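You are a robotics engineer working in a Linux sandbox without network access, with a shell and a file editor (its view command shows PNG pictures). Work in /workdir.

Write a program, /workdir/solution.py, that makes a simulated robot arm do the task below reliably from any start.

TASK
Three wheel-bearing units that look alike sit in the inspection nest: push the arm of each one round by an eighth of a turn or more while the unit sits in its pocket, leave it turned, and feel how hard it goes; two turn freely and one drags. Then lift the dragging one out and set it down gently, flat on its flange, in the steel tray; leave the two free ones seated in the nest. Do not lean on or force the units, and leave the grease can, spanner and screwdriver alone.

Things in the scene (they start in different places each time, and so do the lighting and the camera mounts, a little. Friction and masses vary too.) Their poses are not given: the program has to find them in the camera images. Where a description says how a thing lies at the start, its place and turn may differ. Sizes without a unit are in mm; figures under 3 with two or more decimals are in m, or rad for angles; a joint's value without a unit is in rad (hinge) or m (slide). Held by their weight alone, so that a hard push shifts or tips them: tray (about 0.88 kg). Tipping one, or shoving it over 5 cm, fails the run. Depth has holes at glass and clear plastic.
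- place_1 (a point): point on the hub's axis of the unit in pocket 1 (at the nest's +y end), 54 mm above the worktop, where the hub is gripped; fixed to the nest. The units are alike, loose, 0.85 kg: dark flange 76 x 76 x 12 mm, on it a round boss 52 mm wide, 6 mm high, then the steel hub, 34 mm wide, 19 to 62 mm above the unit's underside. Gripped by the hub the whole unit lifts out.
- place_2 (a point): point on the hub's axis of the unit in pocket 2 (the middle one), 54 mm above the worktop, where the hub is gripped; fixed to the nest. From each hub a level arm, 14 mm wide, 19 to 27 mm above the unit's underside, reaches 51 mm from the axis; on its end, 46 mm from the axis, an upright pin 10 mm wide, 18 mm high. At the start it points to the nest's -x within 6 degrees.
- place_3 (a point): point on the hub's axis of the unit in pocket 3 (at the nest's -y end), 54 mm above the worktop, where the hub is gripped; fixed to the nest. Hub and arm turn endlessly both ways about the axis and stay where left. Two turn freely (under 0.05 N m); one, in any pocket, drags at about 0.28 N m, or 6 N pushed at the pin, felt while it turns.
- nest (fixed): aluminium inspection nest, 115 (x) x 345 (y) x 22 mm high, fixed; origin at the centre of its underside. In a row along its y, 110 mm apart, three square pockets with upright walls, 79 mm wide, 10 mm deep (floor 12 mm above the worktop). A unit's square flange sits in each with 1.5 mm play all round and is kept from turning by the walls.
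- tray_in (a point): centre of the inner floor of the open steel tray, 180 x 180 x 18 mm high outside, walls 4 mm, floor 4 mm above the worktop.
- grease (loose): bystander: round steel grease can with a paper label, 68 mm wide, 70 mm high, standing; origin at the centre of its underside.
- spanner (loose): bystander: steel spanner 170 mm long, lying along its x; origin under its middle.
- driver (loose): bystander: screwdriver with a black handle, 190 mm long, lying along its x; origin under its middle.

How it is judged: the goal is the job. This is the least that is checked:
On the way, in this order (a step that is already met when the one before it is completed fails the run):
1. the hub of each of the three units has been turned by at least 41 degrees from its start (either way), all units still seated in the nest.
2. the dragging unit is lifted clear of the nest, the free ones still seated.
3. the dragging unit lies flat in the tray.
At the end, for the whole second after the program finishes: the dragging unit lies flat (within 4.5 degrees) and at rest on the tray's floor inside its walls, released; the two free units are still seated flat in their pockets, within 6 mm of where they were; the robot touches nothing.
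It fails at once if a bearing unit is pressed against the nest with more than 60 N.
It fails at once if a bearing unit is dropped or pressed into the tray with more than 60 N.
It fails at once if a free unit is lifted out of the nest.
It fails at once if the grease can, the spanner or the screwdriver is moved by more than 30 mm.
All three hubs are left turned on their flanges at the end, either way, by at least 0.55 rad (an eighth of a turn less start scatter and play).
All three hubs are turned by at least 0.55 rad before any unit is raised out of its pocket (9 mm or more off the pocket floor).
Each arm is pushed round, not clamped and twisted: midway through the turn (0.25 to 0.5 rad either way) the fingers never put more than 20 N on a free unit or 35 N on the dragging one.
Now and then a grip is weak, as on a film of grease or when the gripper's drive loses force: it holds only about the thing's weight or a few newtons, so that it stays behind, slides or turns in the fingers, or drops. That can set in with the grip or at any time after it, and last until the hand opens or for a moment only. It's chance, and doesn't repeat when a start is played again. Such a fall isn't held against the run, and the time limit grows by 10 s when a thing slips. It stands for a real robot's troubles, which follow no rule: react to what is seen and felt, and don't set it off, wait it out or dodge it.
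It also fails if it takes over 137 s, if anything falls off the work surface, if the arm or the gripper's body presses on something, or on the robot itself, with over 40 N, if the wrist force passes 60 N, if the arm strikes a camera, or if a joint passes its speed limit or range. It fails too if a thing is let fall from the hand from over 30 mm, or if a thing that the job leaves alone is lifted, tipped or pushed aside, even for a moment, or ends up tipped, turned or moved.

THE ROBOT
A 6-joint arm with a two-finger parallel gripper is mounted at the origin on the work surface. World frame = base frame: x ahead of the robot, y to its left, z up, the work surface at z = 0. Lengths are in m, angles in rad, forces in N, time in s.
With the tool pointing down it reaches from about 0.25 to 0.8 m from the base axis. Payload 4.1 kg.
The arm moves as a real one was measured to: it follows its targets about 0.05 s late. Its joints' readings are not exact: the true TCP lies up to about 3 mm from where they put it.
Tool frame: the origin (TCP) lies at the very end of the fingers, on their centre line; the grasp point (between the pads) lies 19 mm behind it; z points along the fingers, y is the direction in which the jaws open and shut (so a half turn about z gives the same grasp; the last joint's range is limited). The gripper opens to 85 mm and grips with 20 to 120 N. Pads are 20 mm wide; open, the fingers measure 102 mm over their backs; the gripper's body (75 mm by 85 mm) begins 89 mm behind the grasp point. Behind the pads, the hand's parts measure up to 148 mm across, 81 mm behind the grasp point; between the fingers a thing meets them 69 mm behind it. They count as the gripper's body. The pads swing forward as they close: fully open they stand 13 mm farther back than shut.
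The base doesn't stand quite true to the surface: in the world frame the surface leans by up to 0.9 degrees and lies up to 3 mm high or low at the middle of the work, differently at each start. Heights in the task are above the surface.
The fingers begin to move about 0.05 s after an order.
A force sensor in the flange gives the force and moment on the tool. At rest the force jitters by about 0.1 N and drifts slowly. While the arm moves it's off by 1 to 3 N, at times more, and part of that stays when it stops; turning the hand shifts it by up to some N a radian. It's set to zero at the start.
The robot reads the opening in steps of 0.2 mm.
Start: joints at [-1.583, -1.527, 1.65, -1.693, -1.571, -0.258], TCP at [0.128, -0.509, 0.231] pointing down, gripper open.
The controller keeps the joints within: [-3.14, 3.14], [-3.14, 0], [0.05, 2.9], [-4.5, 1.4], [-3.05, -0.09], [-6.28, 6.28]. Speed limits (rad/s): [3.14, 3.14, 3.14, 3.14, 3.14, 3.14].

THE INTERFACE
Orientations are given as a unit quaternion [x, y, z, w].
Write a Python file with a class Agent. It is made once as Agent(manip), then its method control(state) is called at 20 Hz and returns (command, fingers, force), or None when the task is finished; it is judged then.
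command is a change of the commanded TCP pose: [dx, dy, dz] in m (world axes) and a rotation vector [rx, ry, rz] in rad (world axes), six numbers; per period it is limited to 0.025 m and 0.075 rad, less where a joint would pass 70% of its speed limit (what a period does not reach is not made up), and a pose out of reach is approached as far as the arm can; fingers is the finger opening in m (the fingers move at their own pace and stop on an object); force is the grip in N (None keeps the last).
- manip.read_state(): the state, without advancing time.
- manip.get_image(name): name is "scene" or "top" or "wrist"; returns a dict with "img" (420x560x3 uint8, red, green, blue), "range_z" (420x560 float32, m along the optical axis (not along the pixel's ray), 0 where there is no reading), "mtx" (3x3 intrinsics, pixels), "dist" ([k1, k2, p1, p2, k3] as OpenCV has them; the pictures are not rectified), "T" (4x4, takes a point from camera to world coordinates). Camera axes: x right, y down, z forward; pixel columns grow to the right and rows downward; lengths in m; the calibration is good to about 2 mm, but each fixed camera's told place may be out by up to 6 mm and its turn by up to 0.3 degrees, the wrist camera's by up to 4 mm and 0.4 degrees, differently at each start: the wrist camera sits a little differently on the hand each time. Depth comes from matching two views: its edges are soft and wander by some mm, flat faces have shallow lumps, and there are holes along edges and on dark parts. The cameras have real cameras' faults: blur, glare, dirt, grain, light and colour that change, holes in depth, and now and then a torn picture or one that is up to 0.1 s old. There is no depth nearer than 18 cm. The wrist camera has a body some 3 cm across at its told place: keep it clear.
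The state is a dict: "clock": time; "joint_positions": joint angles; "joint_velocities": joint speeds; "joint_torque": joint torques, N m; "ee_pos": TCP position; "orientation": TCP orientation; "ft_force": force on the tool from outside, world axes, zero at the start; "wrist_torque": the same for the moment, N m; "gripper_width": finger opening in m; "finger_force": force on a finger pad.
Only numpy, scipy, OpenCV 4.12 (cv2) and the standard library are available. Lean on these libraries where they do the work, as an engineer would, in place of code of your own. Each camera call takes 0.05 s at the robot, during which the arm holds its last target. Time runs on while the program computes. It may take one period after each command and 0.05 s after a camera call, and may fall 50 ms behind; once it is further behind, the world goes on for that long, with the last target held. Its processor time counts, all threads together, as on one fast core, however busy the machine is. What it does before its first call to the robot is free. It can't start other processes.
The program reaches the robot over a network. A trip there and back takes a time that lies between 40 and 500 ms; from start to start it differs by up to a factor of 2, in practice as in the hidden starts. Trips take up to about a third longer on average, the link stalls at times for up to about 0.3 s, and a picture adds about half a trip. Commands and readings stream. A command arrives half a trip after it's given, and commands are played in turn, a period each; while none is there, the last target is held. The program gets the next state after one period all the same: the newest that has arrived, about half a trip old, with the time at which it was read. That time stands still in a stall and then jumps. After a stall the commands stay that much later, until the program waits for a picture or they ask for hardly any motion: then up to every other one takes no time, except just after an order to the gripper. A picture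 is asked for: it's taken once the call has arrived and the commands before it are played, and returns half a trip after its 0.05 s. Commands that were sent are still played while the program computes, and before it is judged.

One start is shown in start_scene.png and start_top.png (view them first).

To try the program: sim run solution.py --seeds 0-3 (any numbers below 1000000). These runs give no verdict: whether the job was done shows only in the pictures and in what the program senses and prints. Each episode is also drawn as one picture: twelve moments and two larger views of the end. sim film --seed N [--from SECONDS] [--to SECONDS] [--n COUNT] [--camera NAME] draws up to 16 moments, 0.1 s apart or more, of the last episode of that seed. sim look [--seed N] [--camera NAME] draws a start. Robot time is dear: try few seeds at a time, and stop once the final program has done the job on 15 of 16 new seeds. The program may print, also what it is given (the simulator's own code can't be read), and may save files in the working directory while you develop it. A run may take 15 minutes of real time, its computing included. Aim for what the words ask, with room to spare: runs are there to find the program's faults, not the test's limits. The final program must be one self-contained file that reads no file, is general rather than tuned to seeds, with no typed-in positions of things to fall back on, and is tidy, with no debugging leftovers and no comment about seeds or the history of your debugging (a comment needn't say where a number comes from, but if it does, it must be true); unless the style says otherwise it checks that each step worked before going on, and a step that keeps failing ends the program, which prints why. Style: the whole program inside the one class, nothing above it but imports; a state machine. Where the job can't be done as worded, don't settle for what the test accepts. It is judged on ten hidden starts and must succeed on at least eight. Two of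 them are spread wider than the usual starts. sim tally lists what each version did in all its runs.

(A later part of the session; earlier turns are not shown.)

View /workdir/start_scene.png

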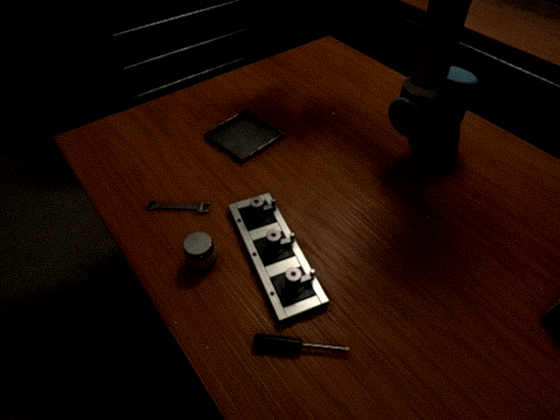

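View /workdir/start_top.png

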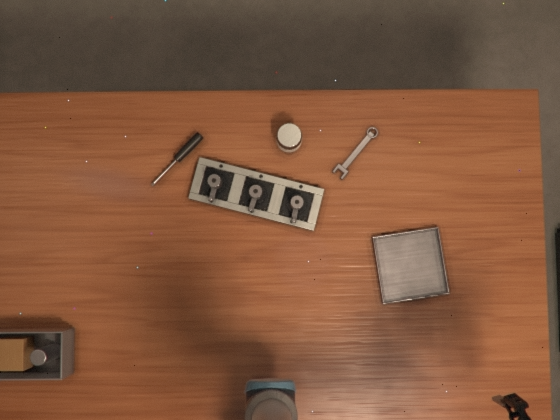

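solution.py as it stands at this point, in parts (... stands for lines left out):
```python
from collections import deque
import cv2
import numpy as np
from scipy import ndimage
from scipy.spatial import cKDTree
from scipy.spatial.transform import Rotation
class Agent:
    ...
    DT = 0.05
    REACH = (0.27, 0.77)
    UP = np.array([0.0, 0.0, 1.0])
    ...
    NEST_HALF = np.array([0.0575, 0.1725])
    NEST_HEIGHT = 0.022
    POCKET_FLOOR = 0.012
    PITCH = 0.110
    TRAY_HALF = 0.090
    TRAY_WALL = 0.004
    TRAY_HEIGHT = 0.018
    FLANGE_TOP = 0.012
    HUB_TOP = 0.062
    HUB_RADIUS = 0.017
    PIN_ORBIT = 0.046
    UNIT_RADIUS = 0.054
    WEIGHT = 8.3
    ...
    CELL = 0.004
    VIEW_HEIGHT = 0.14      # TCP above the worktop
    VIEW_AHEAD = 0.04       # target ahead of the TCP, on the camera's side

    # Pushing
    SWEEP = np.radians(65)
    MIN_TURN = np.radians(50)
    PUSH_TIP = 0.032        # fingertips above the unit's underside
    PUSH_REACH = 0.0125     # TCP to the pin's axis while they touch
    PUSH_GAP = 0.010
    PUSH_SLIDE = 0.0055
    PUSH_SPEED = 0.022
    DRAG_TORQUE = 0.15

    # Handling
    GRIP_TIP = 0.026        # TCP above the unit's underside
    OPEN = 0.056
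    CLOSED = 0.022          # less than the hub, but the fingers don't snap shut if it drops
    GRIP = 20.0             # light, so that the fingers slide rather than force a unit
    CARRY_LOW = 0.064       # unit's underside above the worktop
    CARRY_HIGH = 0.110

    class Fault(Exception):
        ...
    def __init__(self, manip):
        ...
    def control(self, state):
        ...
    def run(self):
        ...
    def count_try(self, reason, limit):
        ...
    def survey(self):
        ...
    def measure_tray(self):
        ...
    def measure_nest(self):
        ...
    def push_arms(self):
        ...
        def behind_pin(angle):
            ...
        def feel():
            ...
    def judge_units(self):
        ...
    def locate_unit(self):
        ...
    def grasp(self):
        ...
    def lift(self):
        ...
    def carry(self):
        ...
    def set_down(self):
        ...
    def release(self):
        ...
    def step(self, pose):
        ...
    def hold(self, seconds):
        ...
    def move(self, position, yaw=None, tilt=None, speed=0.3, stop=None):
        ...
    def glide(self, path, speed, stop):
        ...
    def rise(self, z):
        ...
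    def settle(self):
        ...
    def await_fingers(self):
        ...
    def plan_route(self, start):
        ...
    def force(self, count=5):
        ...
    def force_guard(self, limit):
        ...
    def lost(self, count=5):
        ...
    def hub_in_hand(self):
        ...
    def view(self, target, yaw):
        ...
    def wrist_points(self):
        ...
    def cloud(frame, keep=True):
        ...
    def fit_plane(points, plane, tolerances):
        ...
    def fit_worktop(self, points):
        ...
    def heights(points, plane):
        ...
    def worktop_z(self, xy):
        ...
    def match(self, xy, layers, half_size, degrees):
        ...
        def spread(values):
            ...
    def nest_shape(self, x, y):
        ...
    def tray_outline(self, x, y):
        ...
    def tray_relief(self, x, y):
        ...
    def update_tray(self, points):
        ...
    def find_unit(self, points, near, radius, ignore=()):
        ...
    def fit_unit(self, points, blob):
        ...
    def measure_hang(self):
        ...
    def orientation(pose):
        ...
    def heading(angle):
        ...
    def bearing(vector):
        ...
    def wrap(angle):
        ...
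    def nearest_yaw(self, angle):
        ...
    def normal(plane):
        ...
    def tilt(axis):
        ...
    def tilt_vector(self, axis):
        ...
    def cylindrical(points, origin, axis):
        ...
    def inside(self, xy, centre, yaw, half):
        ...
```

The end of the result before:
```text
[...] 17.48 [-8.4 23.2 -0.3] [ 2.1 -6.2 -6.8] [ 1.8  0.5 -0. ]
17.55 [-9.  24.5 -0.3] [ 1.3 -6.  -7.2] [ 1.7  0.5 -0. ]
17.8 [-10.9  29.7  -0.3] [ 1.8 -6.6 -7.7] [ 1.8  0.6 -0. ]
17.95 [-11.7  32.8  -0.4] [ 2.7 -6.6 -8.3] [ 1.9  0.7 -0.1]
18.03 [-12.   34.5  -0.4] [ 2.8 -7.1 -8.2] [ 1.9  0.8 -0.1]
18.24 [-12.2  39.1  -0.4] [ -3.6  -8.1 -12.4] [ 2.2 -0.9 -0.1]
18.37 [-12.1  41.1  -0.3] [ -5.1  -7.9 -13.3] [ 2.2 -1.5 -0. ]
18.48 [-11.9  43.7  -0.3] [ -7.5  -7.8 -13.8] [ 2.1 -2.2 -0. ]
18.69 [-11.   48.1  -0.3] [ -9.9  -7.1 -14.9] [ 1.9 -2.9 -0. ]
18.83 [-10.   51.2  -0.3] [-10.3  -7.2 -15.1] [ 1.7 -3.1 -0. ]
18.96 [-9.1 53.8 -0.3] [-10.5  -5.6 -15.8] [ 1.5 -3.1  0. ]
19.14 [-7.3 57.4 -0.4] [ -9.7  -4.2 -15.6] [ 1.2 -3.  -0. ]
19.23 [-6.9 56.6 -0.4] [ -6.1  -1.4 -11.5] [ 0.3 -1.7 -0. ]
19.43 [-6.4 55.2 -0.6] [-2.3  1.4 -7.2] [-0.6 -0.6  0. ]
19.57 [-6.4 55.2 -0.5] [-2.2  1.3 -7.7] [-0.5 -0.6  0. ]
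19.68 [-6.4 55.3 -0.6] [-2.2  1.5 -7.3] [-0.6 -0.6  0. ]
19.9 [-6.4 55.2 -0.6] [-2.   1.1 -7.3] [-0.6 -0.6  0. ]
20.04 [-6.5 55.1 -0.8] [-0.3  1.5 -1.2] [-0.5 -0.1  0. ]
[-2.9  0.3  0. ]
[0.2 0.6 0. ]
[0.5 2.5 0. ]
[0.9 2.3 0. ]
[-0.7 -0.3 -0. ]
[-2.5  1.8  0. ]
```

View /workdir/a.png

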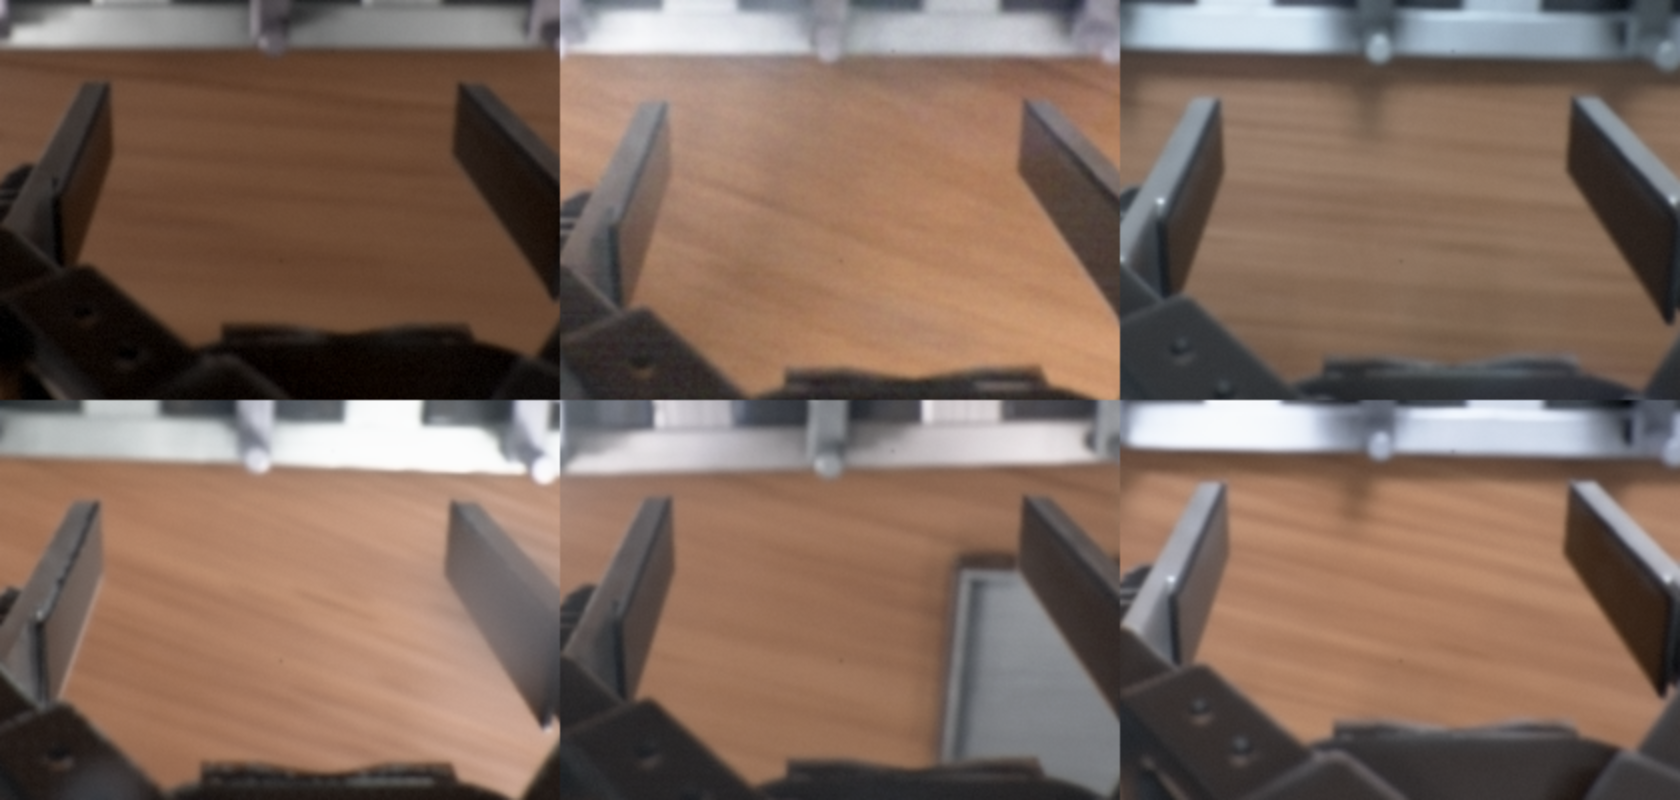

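```bash
cd /workdir; sed -i 's/PUSH_TIP = 0.032 /PUSH_TIP = 0.035 /; s/GRIP_TIP = 0.026 /GRIP_TIP = 0.028 /' solution.py; grep -n '_TIP = ' solution.py
F='^seed.*(ran|fail)|peaks|unit [123]:|turned|again|Done|Stopped|centre|Error|Trace'
sim run solution.py --seeds 115 | grep -E "$F"; sim run solution.py --seeds 200-207 | grep -E "$F"
```

```text
45:    PUSH_TIP = 0.035        # fingertips above the unit's underside
53:    GRIP_TIP = 0.028        # TCP above the unit's underside
seed 115: ran (70.43 s, 0.32 s of it while the program computed)
  peaks (forces smoothed over 0.04 s; joint_speed as a share of its limit): {'wrist_N': 9.49, 'joint_speed': 0.45}
              unit 1: 0.294 N m
              unit 2: 0.037 N m
              unit 3: 0.059 N m
              arms turned by [63. 64. 64.] degrees
              4 mm from the tray's centre, 0.3 mm above its floor, tilted 0.7 degrees
    Done: the dragging unit lies flat in the tray.
seed 200: ran (70.93 s, 0.44 s of it while the program computed)
  peaks (forces smoothed over 0.04 s; joint_speed as a share of its limit): {'wrist_N': 9.03, 'joint_speed': 0.43}
              unit 1: 0.032 N m
              unit 2: 0.306 N m
              unit 3: 0.052 N m
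              arms turned by [65. 63. 65.] degrees
              5 mm from the tray's centre, 0.0 mm above its floor, tilted 0.5 degrees
    Done: the dragging unit lies flat in the tray.
seed 201: ran (66.39 s, 0.46 s of it while the program computed)
  peaks (forces smoothed over 0.04 s; joint_speed as a share of its limit): {'wrist_N': 9.21, 'joint_speed': 0.44}
              unit 1: 0.048 N m
              unit 2: 0.292 N m
              unit 3: 0.032 N m
              arms turned by [66. 62. 64.] degrees
              1 mm from the tray's centre, -0.0 mm above its floor, tilted 0.5 degrees
    Done: the dragging unit lies flat in the tray.
seed 202: ran (68.49 s, 0.52 s of it while the program computed)
  peaks (forces smoothed over 0.04 s; joint_speed as a share of its limit): {'wrist_N': 11.39, 'joint_speed': 0.55}
              unit 1: 0.038 N m
              unit 2: 0.303 N m
              unit 3: 0.069 N m
              arms turned by [65. 63. 64.] degrees
              4 mm from the tray's centre, 0.0 mm above its floor, tilted 0.4 degrees
    Done: the dragging unit lies flat in the tray.
seed 203: ran (67.74 s, 0.53 s of it while the program computed)
  peaks (forces smoothed over 0.04 s; joint_speed as a share of its limit): {'wrist_N': 9.58, 'joint_speed': 0.44}
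              unit 1: 0.052 N m
              unit 2: 0.295 N m
              unit 3: 0.019 N m
              arms turned by [65. 62. 64.] degrees
              2 mm from the tray's centre, -0.2 mm above its floor, tilted 0.2 degrees
    Done: the dragging unit lies flat in the tray.
seed 204: ran (65.26 s, 0.44 s of it while the program computed)
  peaks (forces smoothed over 0.04 s; joint_speed as a share of its limit): {'wrist_N': 9.07, 'joint_speed': 0.44}
              unit 1: 0.040 N m
              unit 2: 0.292 N m
              unit 3: 0.055 N m
              arms turned by [66. 64. 64.] degrees
              3 mm from the tray's centre, 0.2 mm above its floor, tilted 0.4 degrees
    Done: the dragging unit lies flat in the tray.
seed 205: ran (74.55 s, 0.36 s of it while the program computed)
  peaks (forces smoothed over 0.04 s; joint_speed as a share of its limit): {'wrist_N': 9.08, 'joint_speed': 0.43}
              unit 1: 0.291 N m
              unit 2: 0.049 N m
              unit 3: 0.035 N m
              arms turned by [63. 64. 64.] degrees
              4 mm from the tray's centre, -0.0 mm above its floor, tilted 0.2 degrees
    Done: the dragging unit lies flat in the tray.
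seed 206: ran (68.43 s, 0.4 s of it while the program computed)
  peaks (forces smoothed over 0.04 s; joint_speed as a share of its limit): {'wrist_N': 9.1, 'joint_speed': 0.48}
              unit 1: 0.054 N m
              unit 2: 0.061 N m
              unit 3: 0.290 N m
              arms turned by [65. 66. 62.] degrees
              0 mm from the tray's centre, 0.4 mm above its floor, tilted 0.4 degrees
    Done: the dragging unit lies flat in the tray.
seed 207: ran (64.24 s, 0.47 s of it while the program computed)
  peaks (forces smoothed over 0.04 s; joint_speed as a share of its limit): {'wrist_N': 9.11, 'joint_speed': 0.47}
              unit 1: 0.047 N m
              unit 2: 0.046 N m
              unit 3: 0.289 N m
              arms turned by [66. 65. 62.] degrees
              4 mm from the tray's centre, -0.0 mm above its floor, tilted 1.1 degrees
    Done: the dragging unit lies flat in the tray.
```

```bash
cd /workdir; F='^seed.*(ran|fail)|peaks|unit [123]:|turned|again|Done|Stopped|centre|Error|Trace'
sim run solution.py --seeds 208-215 | grep -E "$F"; sim tally | tail -2; python3 - <<'E'
import cv2,glob,numpy as np
ims=[]
for k in range(200,216):
    im=cv2.imread(glob.glob(f'pics/film_*_{k}.png')[0])[675:]
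    im=cv2.resize(np.hstack([im[:330,130:500],im[70:400,700:1200]]),(522,198),interpolation=cv2.INTER_AREA); cv2.putText(im,str(k),(230,18),0,.6,(0,255,255),2); ims.append(im)
cv2.imwrite('a.png',np.vstack([np.hstack(ims[i:i+4]) for i in range(0,16,4)]))
E
sed -n 1,345p solution.py
```

View /workdir/a.png

```text
seed 208: ran (63.49 s, 0.41 s of it while the program computed)
  peaks (forces smoothed over 0.04 s; joint_speed as a share of its limit): {'wrist_N': 9.16, 'joint_speed': 0.45}
              unit 1: 0.025 N m
              unit 2: 0.045 N m
              unit 3: 0.287 N m
              arms turned by [65. 64. 61.] degrees
              1 mm from the tray's centre, 0.2 mm above its floor, tilted 0.6 degrees
    Done: the dragging unit lies flat in the tray.
seed 209: ran (68.55 s, 0.42 s of it while the program computed)
  peaks (forces smoothed over 0.04 s; joint_speed as a share of its limit): {'wrist_N': 9.12, 'joint_speed': 0.46}
              unit 1: 0.054 N m
              unit 2: 0.033 N m
              unit 3: 0.287 N m
              arms turned by [65. 64. 62.] degrees
              2 mm from the tray's centre, 0.0 mm above its floor, tilted 0.8 degrees
    Done: the dragging unit lies flat in the tray.
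seed 210: ran (73.77 s, 0.37 s of it while the program computed)
  peaks (forces smoothed over 0.04 s; joint_speed as a share of its limit): {'wrist_N': 9.96, 'joint_speed': 0.43}
              unit 1: 0.032 N m
              unit 2: 0.280 N m
              unit 3: 0.061 N m
              arms turned by [65. 62. 64.] degrees
              4 mm from the tray's centre, 0.3 mm above its floor, tilted 0.3 degrees
    Done: the dragging unit lies flat in the tray.
seed 211: ran (63.21 s, 0.56 s of it while the program computed)
  peaks (forces smoothed over 0.04 s; joint_speed as a share of its limit): {'wrist_N': 9.39, 'joint_speed': 0.46}
              unit 1: 0.055 N m
              unit 2: 0.027 N m
              unit 3: 0.293 N m
              arms turned by [65. 65. 61.] degrees
              1 mm from the tray's centre, -0.0 mm above its floor, tilted 0.4 degrees
    Done: the dragging unit lies flat in the tray.
seed 212: ran (70.46 s, 0.49 s of it while the program computed)
  peaks (forces smoothed over 0.04 s; joint_speed as a share of its limit): {'wrist_N': 9.04, 'joint_speed': 0.52}
              unit 1: 0.047 N m
              unit 2: 0.049 N m
              unit 3: 0.287 N m
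              arms turned by [63. 65. 62.] degrees
              8 mm from the tray's centre, 0.0 mm above its floor, tilted 0.4 degrees
    Done: the dragging unit lies flat in the tray.
seed 213: ran (68.98 s, 0.49 s of it while the program computed)
  peaks (forces smoothed over 0.04 s; joint_speed as a share of its limit): {'wrist_N': 10.97, 'joint_speed': 0.52}
              unit 1: 0.061 N m
              unit 2: 0.042 N m
              unit 3: 0.295 N m
              arms turned by [65. 63. 61.] degrees
              4 mm from the tray's centre, 0.1 mm above its floor, tilted 0.4 degrees
    Done: the dragging unit lies flat in the tray.
seed 214: ran (65.29 s, 0.45 s of it while the program computed)
  peaks (forces smoothed over 0.04 s; joint_speed as a share of its limit): {'wrist_N': 9.15, 'joint_speed': 0.45}
              unit 1: 0.051 N m
              unit 2: 0.281 N m
              unit 3: 0.041 N m
              arms turned by [65. 62. 63.] degrees
              0 mm from the tray's centre, -0.1 mm above its floor, tilted 0.6 degrees
    Done: the dragging unit lies flat in the tray.
seed 215: ran (66.48 s, 0.48 s of it while the program computed)
  peaks (forces smoothed over 0.04 s; joint_speed as a share of its limit): {'wrist_N': 9.68, 'joint_speed': 0.44}
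              unit 1: 0.281 N m
              unit 2: 0.062 N m
              unit 3: 0.042 N m
              arms turned by [64. 65. 64.] degrees
              2 mm from the tray's centre, -0.2 mm above its floor, tilted 1.3 degrees
    Done: the dragging unit lies flat in the tray.
version 8, solution.py: 16 runs, on seeds 100-115; peak wrist force 20 N, highest fall 0 mm, largest shift of a thing to be left alone 1 mm
version 9, solution.py as it stands: 17 runs, on seeds 115,200-215; peak wrist force 11 N, highest fall 0 mm, largest shift of a thing to be left alone 0 mm
from collections import deque

import cv2
import numpy as np
from scipy import ndimage
from scipy.spatial import cKDTree
from scipy.spatial.transform import Rotation


class Agent:
    """Turns three bearing units, finds the one that drags and puts it in the tray.

    A state machine: each state is a generator that yields one command per
    period and returns the name of the next state. The commanded pose is kept as
    [x, y, z, tilt about x, tilt about y, yaw]; with no tilt the tool points down.
    """

    DT = 0.05
    REACH = (0.27, 0.77)
    UP = np.array([0.0, 0.0, 1.0])

    # Parts (m). A unit's heights are above its underside.
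    NEST_HALF = np.array([0.0575, 0.1725])
    NEST_HEIGHT = 0.022
    POCKET_FLOOR = 0.012
    PITCH = 0.110
    TRAY_HALF = 0.090
    TRAY_WALL = 0.004
    TRAY_HEIGHT = 0.018
    FLANGE_TOP = 0.012
    HUB_TOP = 0.062
    HUB_RADIUS = 0.017
    PIN_ORBIT = 0.046
    UNIT_RADIUS = 0.054
    WEIGHT = 8.3

    # Viewing
    CELL = 0.004
    VIEW_HEIGHT = 0.14      # TCP above the worktop
    VIEW_AHEAD = 0.04       # target ahead of the TCP, on the camera's side

    # Pushing
    SWEEP = np.radians(65)
    MIN_TURN = np.radians(50)
    PUSH_TIP = 0.035        # fingertips above the unit's underside
    PUSH_REACH = 0.0125     # TCP to the pin's axis while they touch
    PUSH_GAP = 0.010
    PUSH_SLIDE = 0.0055
    PUSH_SPEED = 0.022
    DRAG_TORQUE = 0.15

    # Handling
    GRIP_TIP = 0.028        # TCP above the unit's underside
    OPEN = 0.056
    CLOSED = 0.022          # less than the hub, but the fingers don't snap shut if it drops
    GRIP = 20.0             # light, so that the fingers slide rather than force a unit
    CARRY_LOW = 0.064       # unit's underside above the worktop
    CARRY_HIGH = 0.110

    class Fault(Exception):
        """A step cannot be completed."""

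    def __init__(self, manip):
        self.manip = manip
        self.state = None
        self.recent = deque(maxlen=5)
        self.pose = None
        self.opening = 0.085
        self.camera_shift = np.zeros(3)
        self.tries = {}
        self.machine = self.run()

    def control(self, state):
        self.state = state
        if not self.recent or state["clock"] > self.recent[-1]["clock"]:
            self.recent.append(state)
        command = next(self.machine, None)
        return None if command is None else (command, self.opening, self.GRIP)

    def run(self):
        tool_x = Rotation.from_quat(self.state["orientation"]).apply([1, 0, 0])
        self.pose = np.r_[self.state["ee_pos"], 0, 0, self.bearing(tool_x)]
        states = {
            "survey": self.survey,
            "measure_tray": self.measure_tray,
            "measure_nest": self.measure_nest,
            "push_arms": self.push_arms,
            "judge_units": self.judge_units,
            "locate_unit": self.locate_unit,
            "grasp": self.grasp,
            "lift": self.lift,
            "carry": self.carry,
            "set_down": self.set_down,
            "release": self.release,
        }
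        name = "survey"
        try:
            while name != "done":
                print(f"{self.state['clock']:6.1f} s  {name}")
                name = yield from states[name]()
            print("Done: the dragging unit lies flat in the tray.")
        except self.Fault as fault:
            print(f"Stopped in {name}: {fault}.")

    def count_try(self, reason, limit):
        """Notes a failed step, and ends the program if it keeps failing."""
        self.tries[reason] = self.tries.get(reason, 0) + 1
        if self.tries[reason] >= limit:
            raise self.Fault(f"{reason} ({limit} times)")
        print(f"          {reason}: trying again")

    # ------------------------------------------------------------------ states

    def survey(self):
        """Finds the nest, the tray and the other things from above."""
        yield from self.hold(self.DT)
        frame = self.manip.get_image("top")
        points, colours = self.cloud(frame)
        self.worktop = self.fit_worktop(points)
        if self.worktop is None:
            self.count_try("the top camera shows no worktop", 4)
            return "survey"
        heights = self.heights(points, self.worktop)
        near = np.linalg.norm(points[:, :2], axis=1) < 0.95
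        near &= heights > -0.02
        xy, heights, colours = points[near, :2], heights[near], colours[near]

        nest_score, self.nest, self.nest_yaw = self.match(
            xy, [(np.minimum(heights, 0.1), self.nest_shape)], 0.2, range(-90, 90, 3))
        off_nest = ~self.inside(xy, self.nest, self.nest_yaw, self.NEST_HALF + 0.012)
        redness = (colours[:, 0] - colours[:, 2]) / (colours.sum(axis=1) + 10)
        greyness = np.maximum(np.median(redness) - redness, 0)
        tray_score, self.tray, self.tray_yaw = self.match(
            xy, [(np.minimum(heights, 0.05) * off_nest, self.tray_relief),
                 (greyness * off_nest, self.tray_outline)], 0.128, range(-45, 45, 5))
        print(f"          nest {self.nest.round(3)} ({nest_score:.2f}), "
              f"tray {self.tray.round(3)} ({tray_score:.2f})")
        if nest_score < 0.5 or tray_score < 0.35:
            self.count_try("the top camera shows no nest or no tray", 4)
            return "survey"

        other = off_nest & ~self.inside(xy, self.tray, self.tray_yaw, self.TRAY_HALF + 0.012)
        self.low_things = xy[other & (heights > 0.015)]
        self.tall_things = xy[other & (heights > 0.04)]
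        return "measure_tray"

    def measure_tray(self):
        """Confirms the tray from close by and takes the height of its floor."""
        yaw = (self.pose[5] + self.nest_yaw - np.pi) / 2
        points = yield from self.view(self.tray, yaw)
        if self.update_tray(points):
            return "measure_nest"
        self.count_try("the wrist camera does not show the tray", 3)
        return "measure_tray"

    def measure_nest(self):
        """Measures the units from opposite sides, which cancels the camera mount's error."""
        views = []
        for yaw in (self.nest_yaw - np.pi, self.nest_yaw):
            points = yield from self.view(self.nest, yaw)
            row = self.PITCH * self.heading(self.nest_yaw + np.pi / 2)[:2]
            units = [self.find_unit(points, self.nest + k * row, 0.04) for k in (1, 0, -1)]
            if not all(units):
                self.count_try("the wrist camera does not show three units", 3)
                return "measure_nest"
            views.append(units)
        tops = np.array([[unit["top"] for unit in units] for units in views])
        error = (tops[1] - tops[0]).mean(axis=0) / 2 * [1, 1, 0]
        self.camera_shift -= self.orientation(self.pose).inv().apply(error)

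        tops = tops.mean(axis=0)
        row = (tops[0] - tops[2]) / np.linalg.norm(tops[0] - tops[2])
        self.seats = tops.mean(axis=0) + self.PITCH * np.outer([1, 0, -1], row)
        self.seats[:, 2] -= self.HUB_TOP
        self.nest = self.seats[1, :2]
        self.nest_yaw += self.wrap(self.bearing(row) - np.pi / 2 - self.nest_yaw)
        self.worktop[2] += self.heights(self.seats[1], self.worktop) - self.POCKET_FLOOR

        self.start_arms = np.array([
            self.bearing(self.heading(a["arm"]) + self.heading(b["arm"])) for a, b in zip(*views)])
        self.arms = self.start_arms.copy()
        self.torques = np.zeros(3)
        self.to_push = [0, 1, 2]
        return "push_arms"

    def push_arms(self):
        """Pushes the arm of the next unit round with the back of the shut fingers.

        The hand does not turn meanwhile, so the force sensor keeps its offset. In the
        first half it slides outward along the pin, so that friction helps the turn
        instead of pressing the unit sideways.
        """
        index = self.to_push[0]
        seat, start = self.seats[index], self.arms[index]
        middle = start + self.SWEEP / 2
        ahead = self.heading(middle + np.pi / 2)
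        yaw = self.nearest_yaw(middle)
        level = seat + self.PUSH_TIP * self.UP - self.PUSH_REACH * ahead

        def behind_pin(angle):
            slide = np.interp(angle, [start, middle], [-0.5, 0.5]) * self.PUSH_SLIDE
            return level + self.PIN_ORBIT * self.heading(angle) + slide * self.heading(middle)

        self.opening = 0.0
        entry = behind_pin(start) - self.PUSH_GAP * ahead
        clear_z = seat[2] + self.HUB_TOP + 0.018
        yield from self.move([*entry[:2], clear_z], yaw)
        yield from self.settle()
        blocked = yield from self.glide([entry], 0.035, self.force_guard(10))
        if blocked:
            yield from self.rise(clear_z)
            self.count_try("the fingers met something beside a pin", 3)
            return "judge_units"
        yield from self.settle()
        before = self.force()

        arc = [behind_pin(a) for a in start + np.linspace(0, self.SWEEP, 27)]
        samples = {}
        overloaded = self.force_guard(18)

        def feel():
            angle = self.bearing(self.state["ee_pos"] - level)
            if abs(self.wrap(angle - middle)) < 0.33 * self.SWEEP:
                samples[self.state["clock"]] = (self.heading(angle), self.state["ft_force"])
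            return overloaded()

        blocked = yield from self.glide(arc, self.PUSH_SPEED, feel)
        yield from self.glide([self.pose[:3] - 0.006 * ahead], self.PUSH_SPEED, feel)
        yield from self.move(self.pose[:3] - 0.003 * ahead)
        yield from self.settle()
        zero = (before + self.force()) / 2
        yield from self.rise(clear_z)
        if blocked or len(samples) < 8:
            self.count_try("an arm could not be pushed round and felt", 3)
            return "judge_units"

        self.torques[index] = self.PIN_ORBIT * np.median(
            [np.cross(radial, zero - force)[2] for radial, force in samples.values()])
        print(f"          unit {index + 1}: {self.torques[index]:.3f} N m")
        self.to_push.pop(0)
        return "push_arms" if self.to_push else "judge_units"

    def judge_units(self):
        """Checks that all arms have turned and that exactly one of them dragged."""
        self.opening = self.OPEN
        points = yield from self.view(self.nest, self.nest_yaw)
        units = [self.find_unit(points, seat[:2], 0.02) for seat in self.seats]
        if not all(units):
            self.count_try("the wrist camera does not show three seated units", 3)
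            return "judge_units"
        self.arms = np.array([unit["arm"] for unit in units])
        turns = np.abs(self.wrap(self.arms - self.start_arms))
        print(f"          arms turned by {np.degrees(turns).round()} degrees")
        if self.to_push:
            return "push_arms"
        if turns.min() < self.MIN_TURN:
            self.count_try("an arm has not turned far enough", 3)
            self.to_push = list(np.flatnonzero(turns < self.MIN_TURN))
            return "push_arms"
        _, second, first = np.argsort(self.torques)
        if self.torques[first] < self.DRAG_TORQUE or self.torques[second] > 0.6 * self.torques[first]:
            self.count_try("no single unit stands out as dragging", 2)
            self.to_push = [0, 1, 2]
            return "push_arms"
        print(f"          unit {first + 1} drags")
        self.free_seats = np.delete(self.seats, first, axis=0)
        self.last_seen = self.seats[first, :2]
        self.view_yaw = self.nearest_yaw(self.arms[first])
        return "locate_unit"

    def locate_unit(self):
        """Finds the dragging unit where it was left; the job is done if that is in the tray."""
        points = yield from self.view(self.last_seen, self.view_yaw)
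        self.unit = self.find_unit(points, self.last_seen, 0.2, self.free_seats)
        if not self.unit:
            self.count_try("the dragging unit is not seen standing on its flange", 4)
            self.view_yaw -= np.copysign(np.pi, self.view_yaw)
            return "locate_unit"
        base = self.unit["top"] - self.HUB_TOP * self.unit["axis"]
        offset = np.linalg.norm(self.unit["top"][:2] - self.last_seen)
        self.last_seen = self.unit["top"][:2]
        if offset > 0.03:
            self.count_try("the unit is off the middle of the view", 6)
            return "locate_unit"
        tilt = self.tilt(self.unit["axis"])
        if np.linalg.norm(base[:2] - self.tray) < 0.15:
            self.update_tray(points)
            print(f"          {1e3 * np.linalg.norm(base[:2] - self.tray):.0f} mm from the tray's "
                  f"centre, {1e3 * (base[2] - self.tray_floor):.1f} mm above its floor, "
                  f"tilted {np.degrees(tilt):.1f} degrees")
            if (self.inside(base[:2], self.tray, self.tray_yaw, self.TRAY_HALF - 0.04)
                    and abs(base[2] - self.tray_floor) < 0.004 and tilt < np.radians(3)):
                return "done"
            self.count_try("the unit does not lie flat inside the tray", 4)
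        return "grasp"

    def grasp(self):
        """Closes on the hub and shifts the hand until it no longer pushes it sideways."""
        axis = self.unit["axis"] if self.tilt(self.unit["axis"]) > np.radians(3) else self.UP
        top = self.unit["top"]
        self.opening = self.OPEN
        yield from self.move(top + 0.015 * axis, self.nearest_yaw(self.unit["arm"]),
                             self.tilt_vector(axis))
        yield from self.settle()
        target = top - (self.HUB_TOP - self.GRIP_TIP) * axis
        if (yield from self.glide([target], 0.03, self.force_guard(10))):
            self.count_try("the fingers met something beside the hub", 3)
            return "release"
        yield from self.settle()
        self.empty_force = self.force()

        self.opening = self.CLOSED
        yield from self.await_fingers()
        if not self.hub_in_hand():
            self.count_try("the fingers did not close on the hub", 3)
            return "release"
        jaws = self.orientation(self.pose).apply([0, 1, 0])
        for _ in range(4):
            side = (self.force() - self.empty_force) @ jaws
            if abs(side) < 4:
                break
            yield from self.move(self.pose[:3] + np.clip(side * 1e-4, -0.0015, 0.0015) * jaws)
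            yield from self.hold(0.6)
        return "lift"

    def lift(self):
        """Lifts the unit straight up and checks its weight and its seat in the fingers."""
        start = self.pose[:3].copy()
        self.route, height = self.plan_route(start[:2])
        ground = max(self.worktop_z(start[:2]), self.tray_floor - self.TRAY_WALL)
        self.carry_z = max(ground + height + self.GRIP_TIP, start[2] + 0.02)
        if (yield from self.glide([start + 0.016 * self.UP], 0.015, self.force_guard(30))):
            self.count_try("the unit jams when lifted", 3)
            yield from self.move(start, speed=0.02)
            return "release"
        yield from self.settle()
        hang = None
        if not self.lost():
            yield from self.move([*start[:2], self.carry_z], tilt=(0, 0), speed=0.08)
            hang = yield from self.measure_hang()
        if self.lost():
            self.count_try("the unit slipped from the fingers", 5)
            return "release"
        if hang and hang["drop"] > self.GRIP_TIP + 0.008:
            self.count_try("the unit has slid down in the fingers", 4)
```

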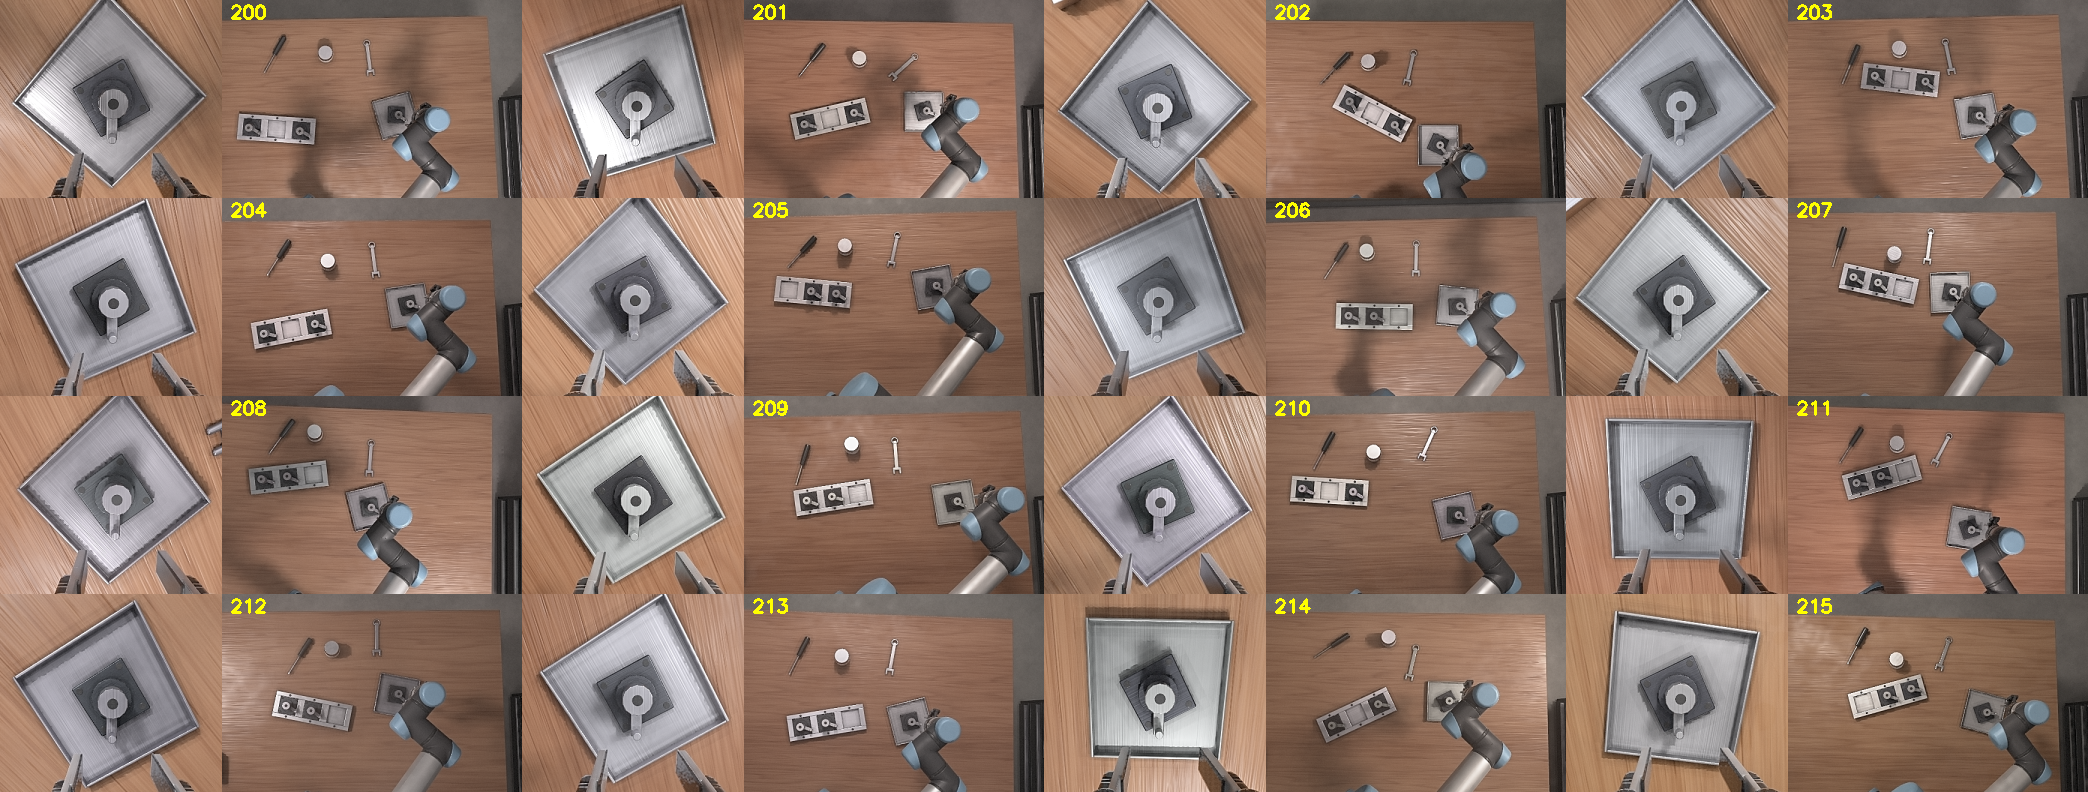

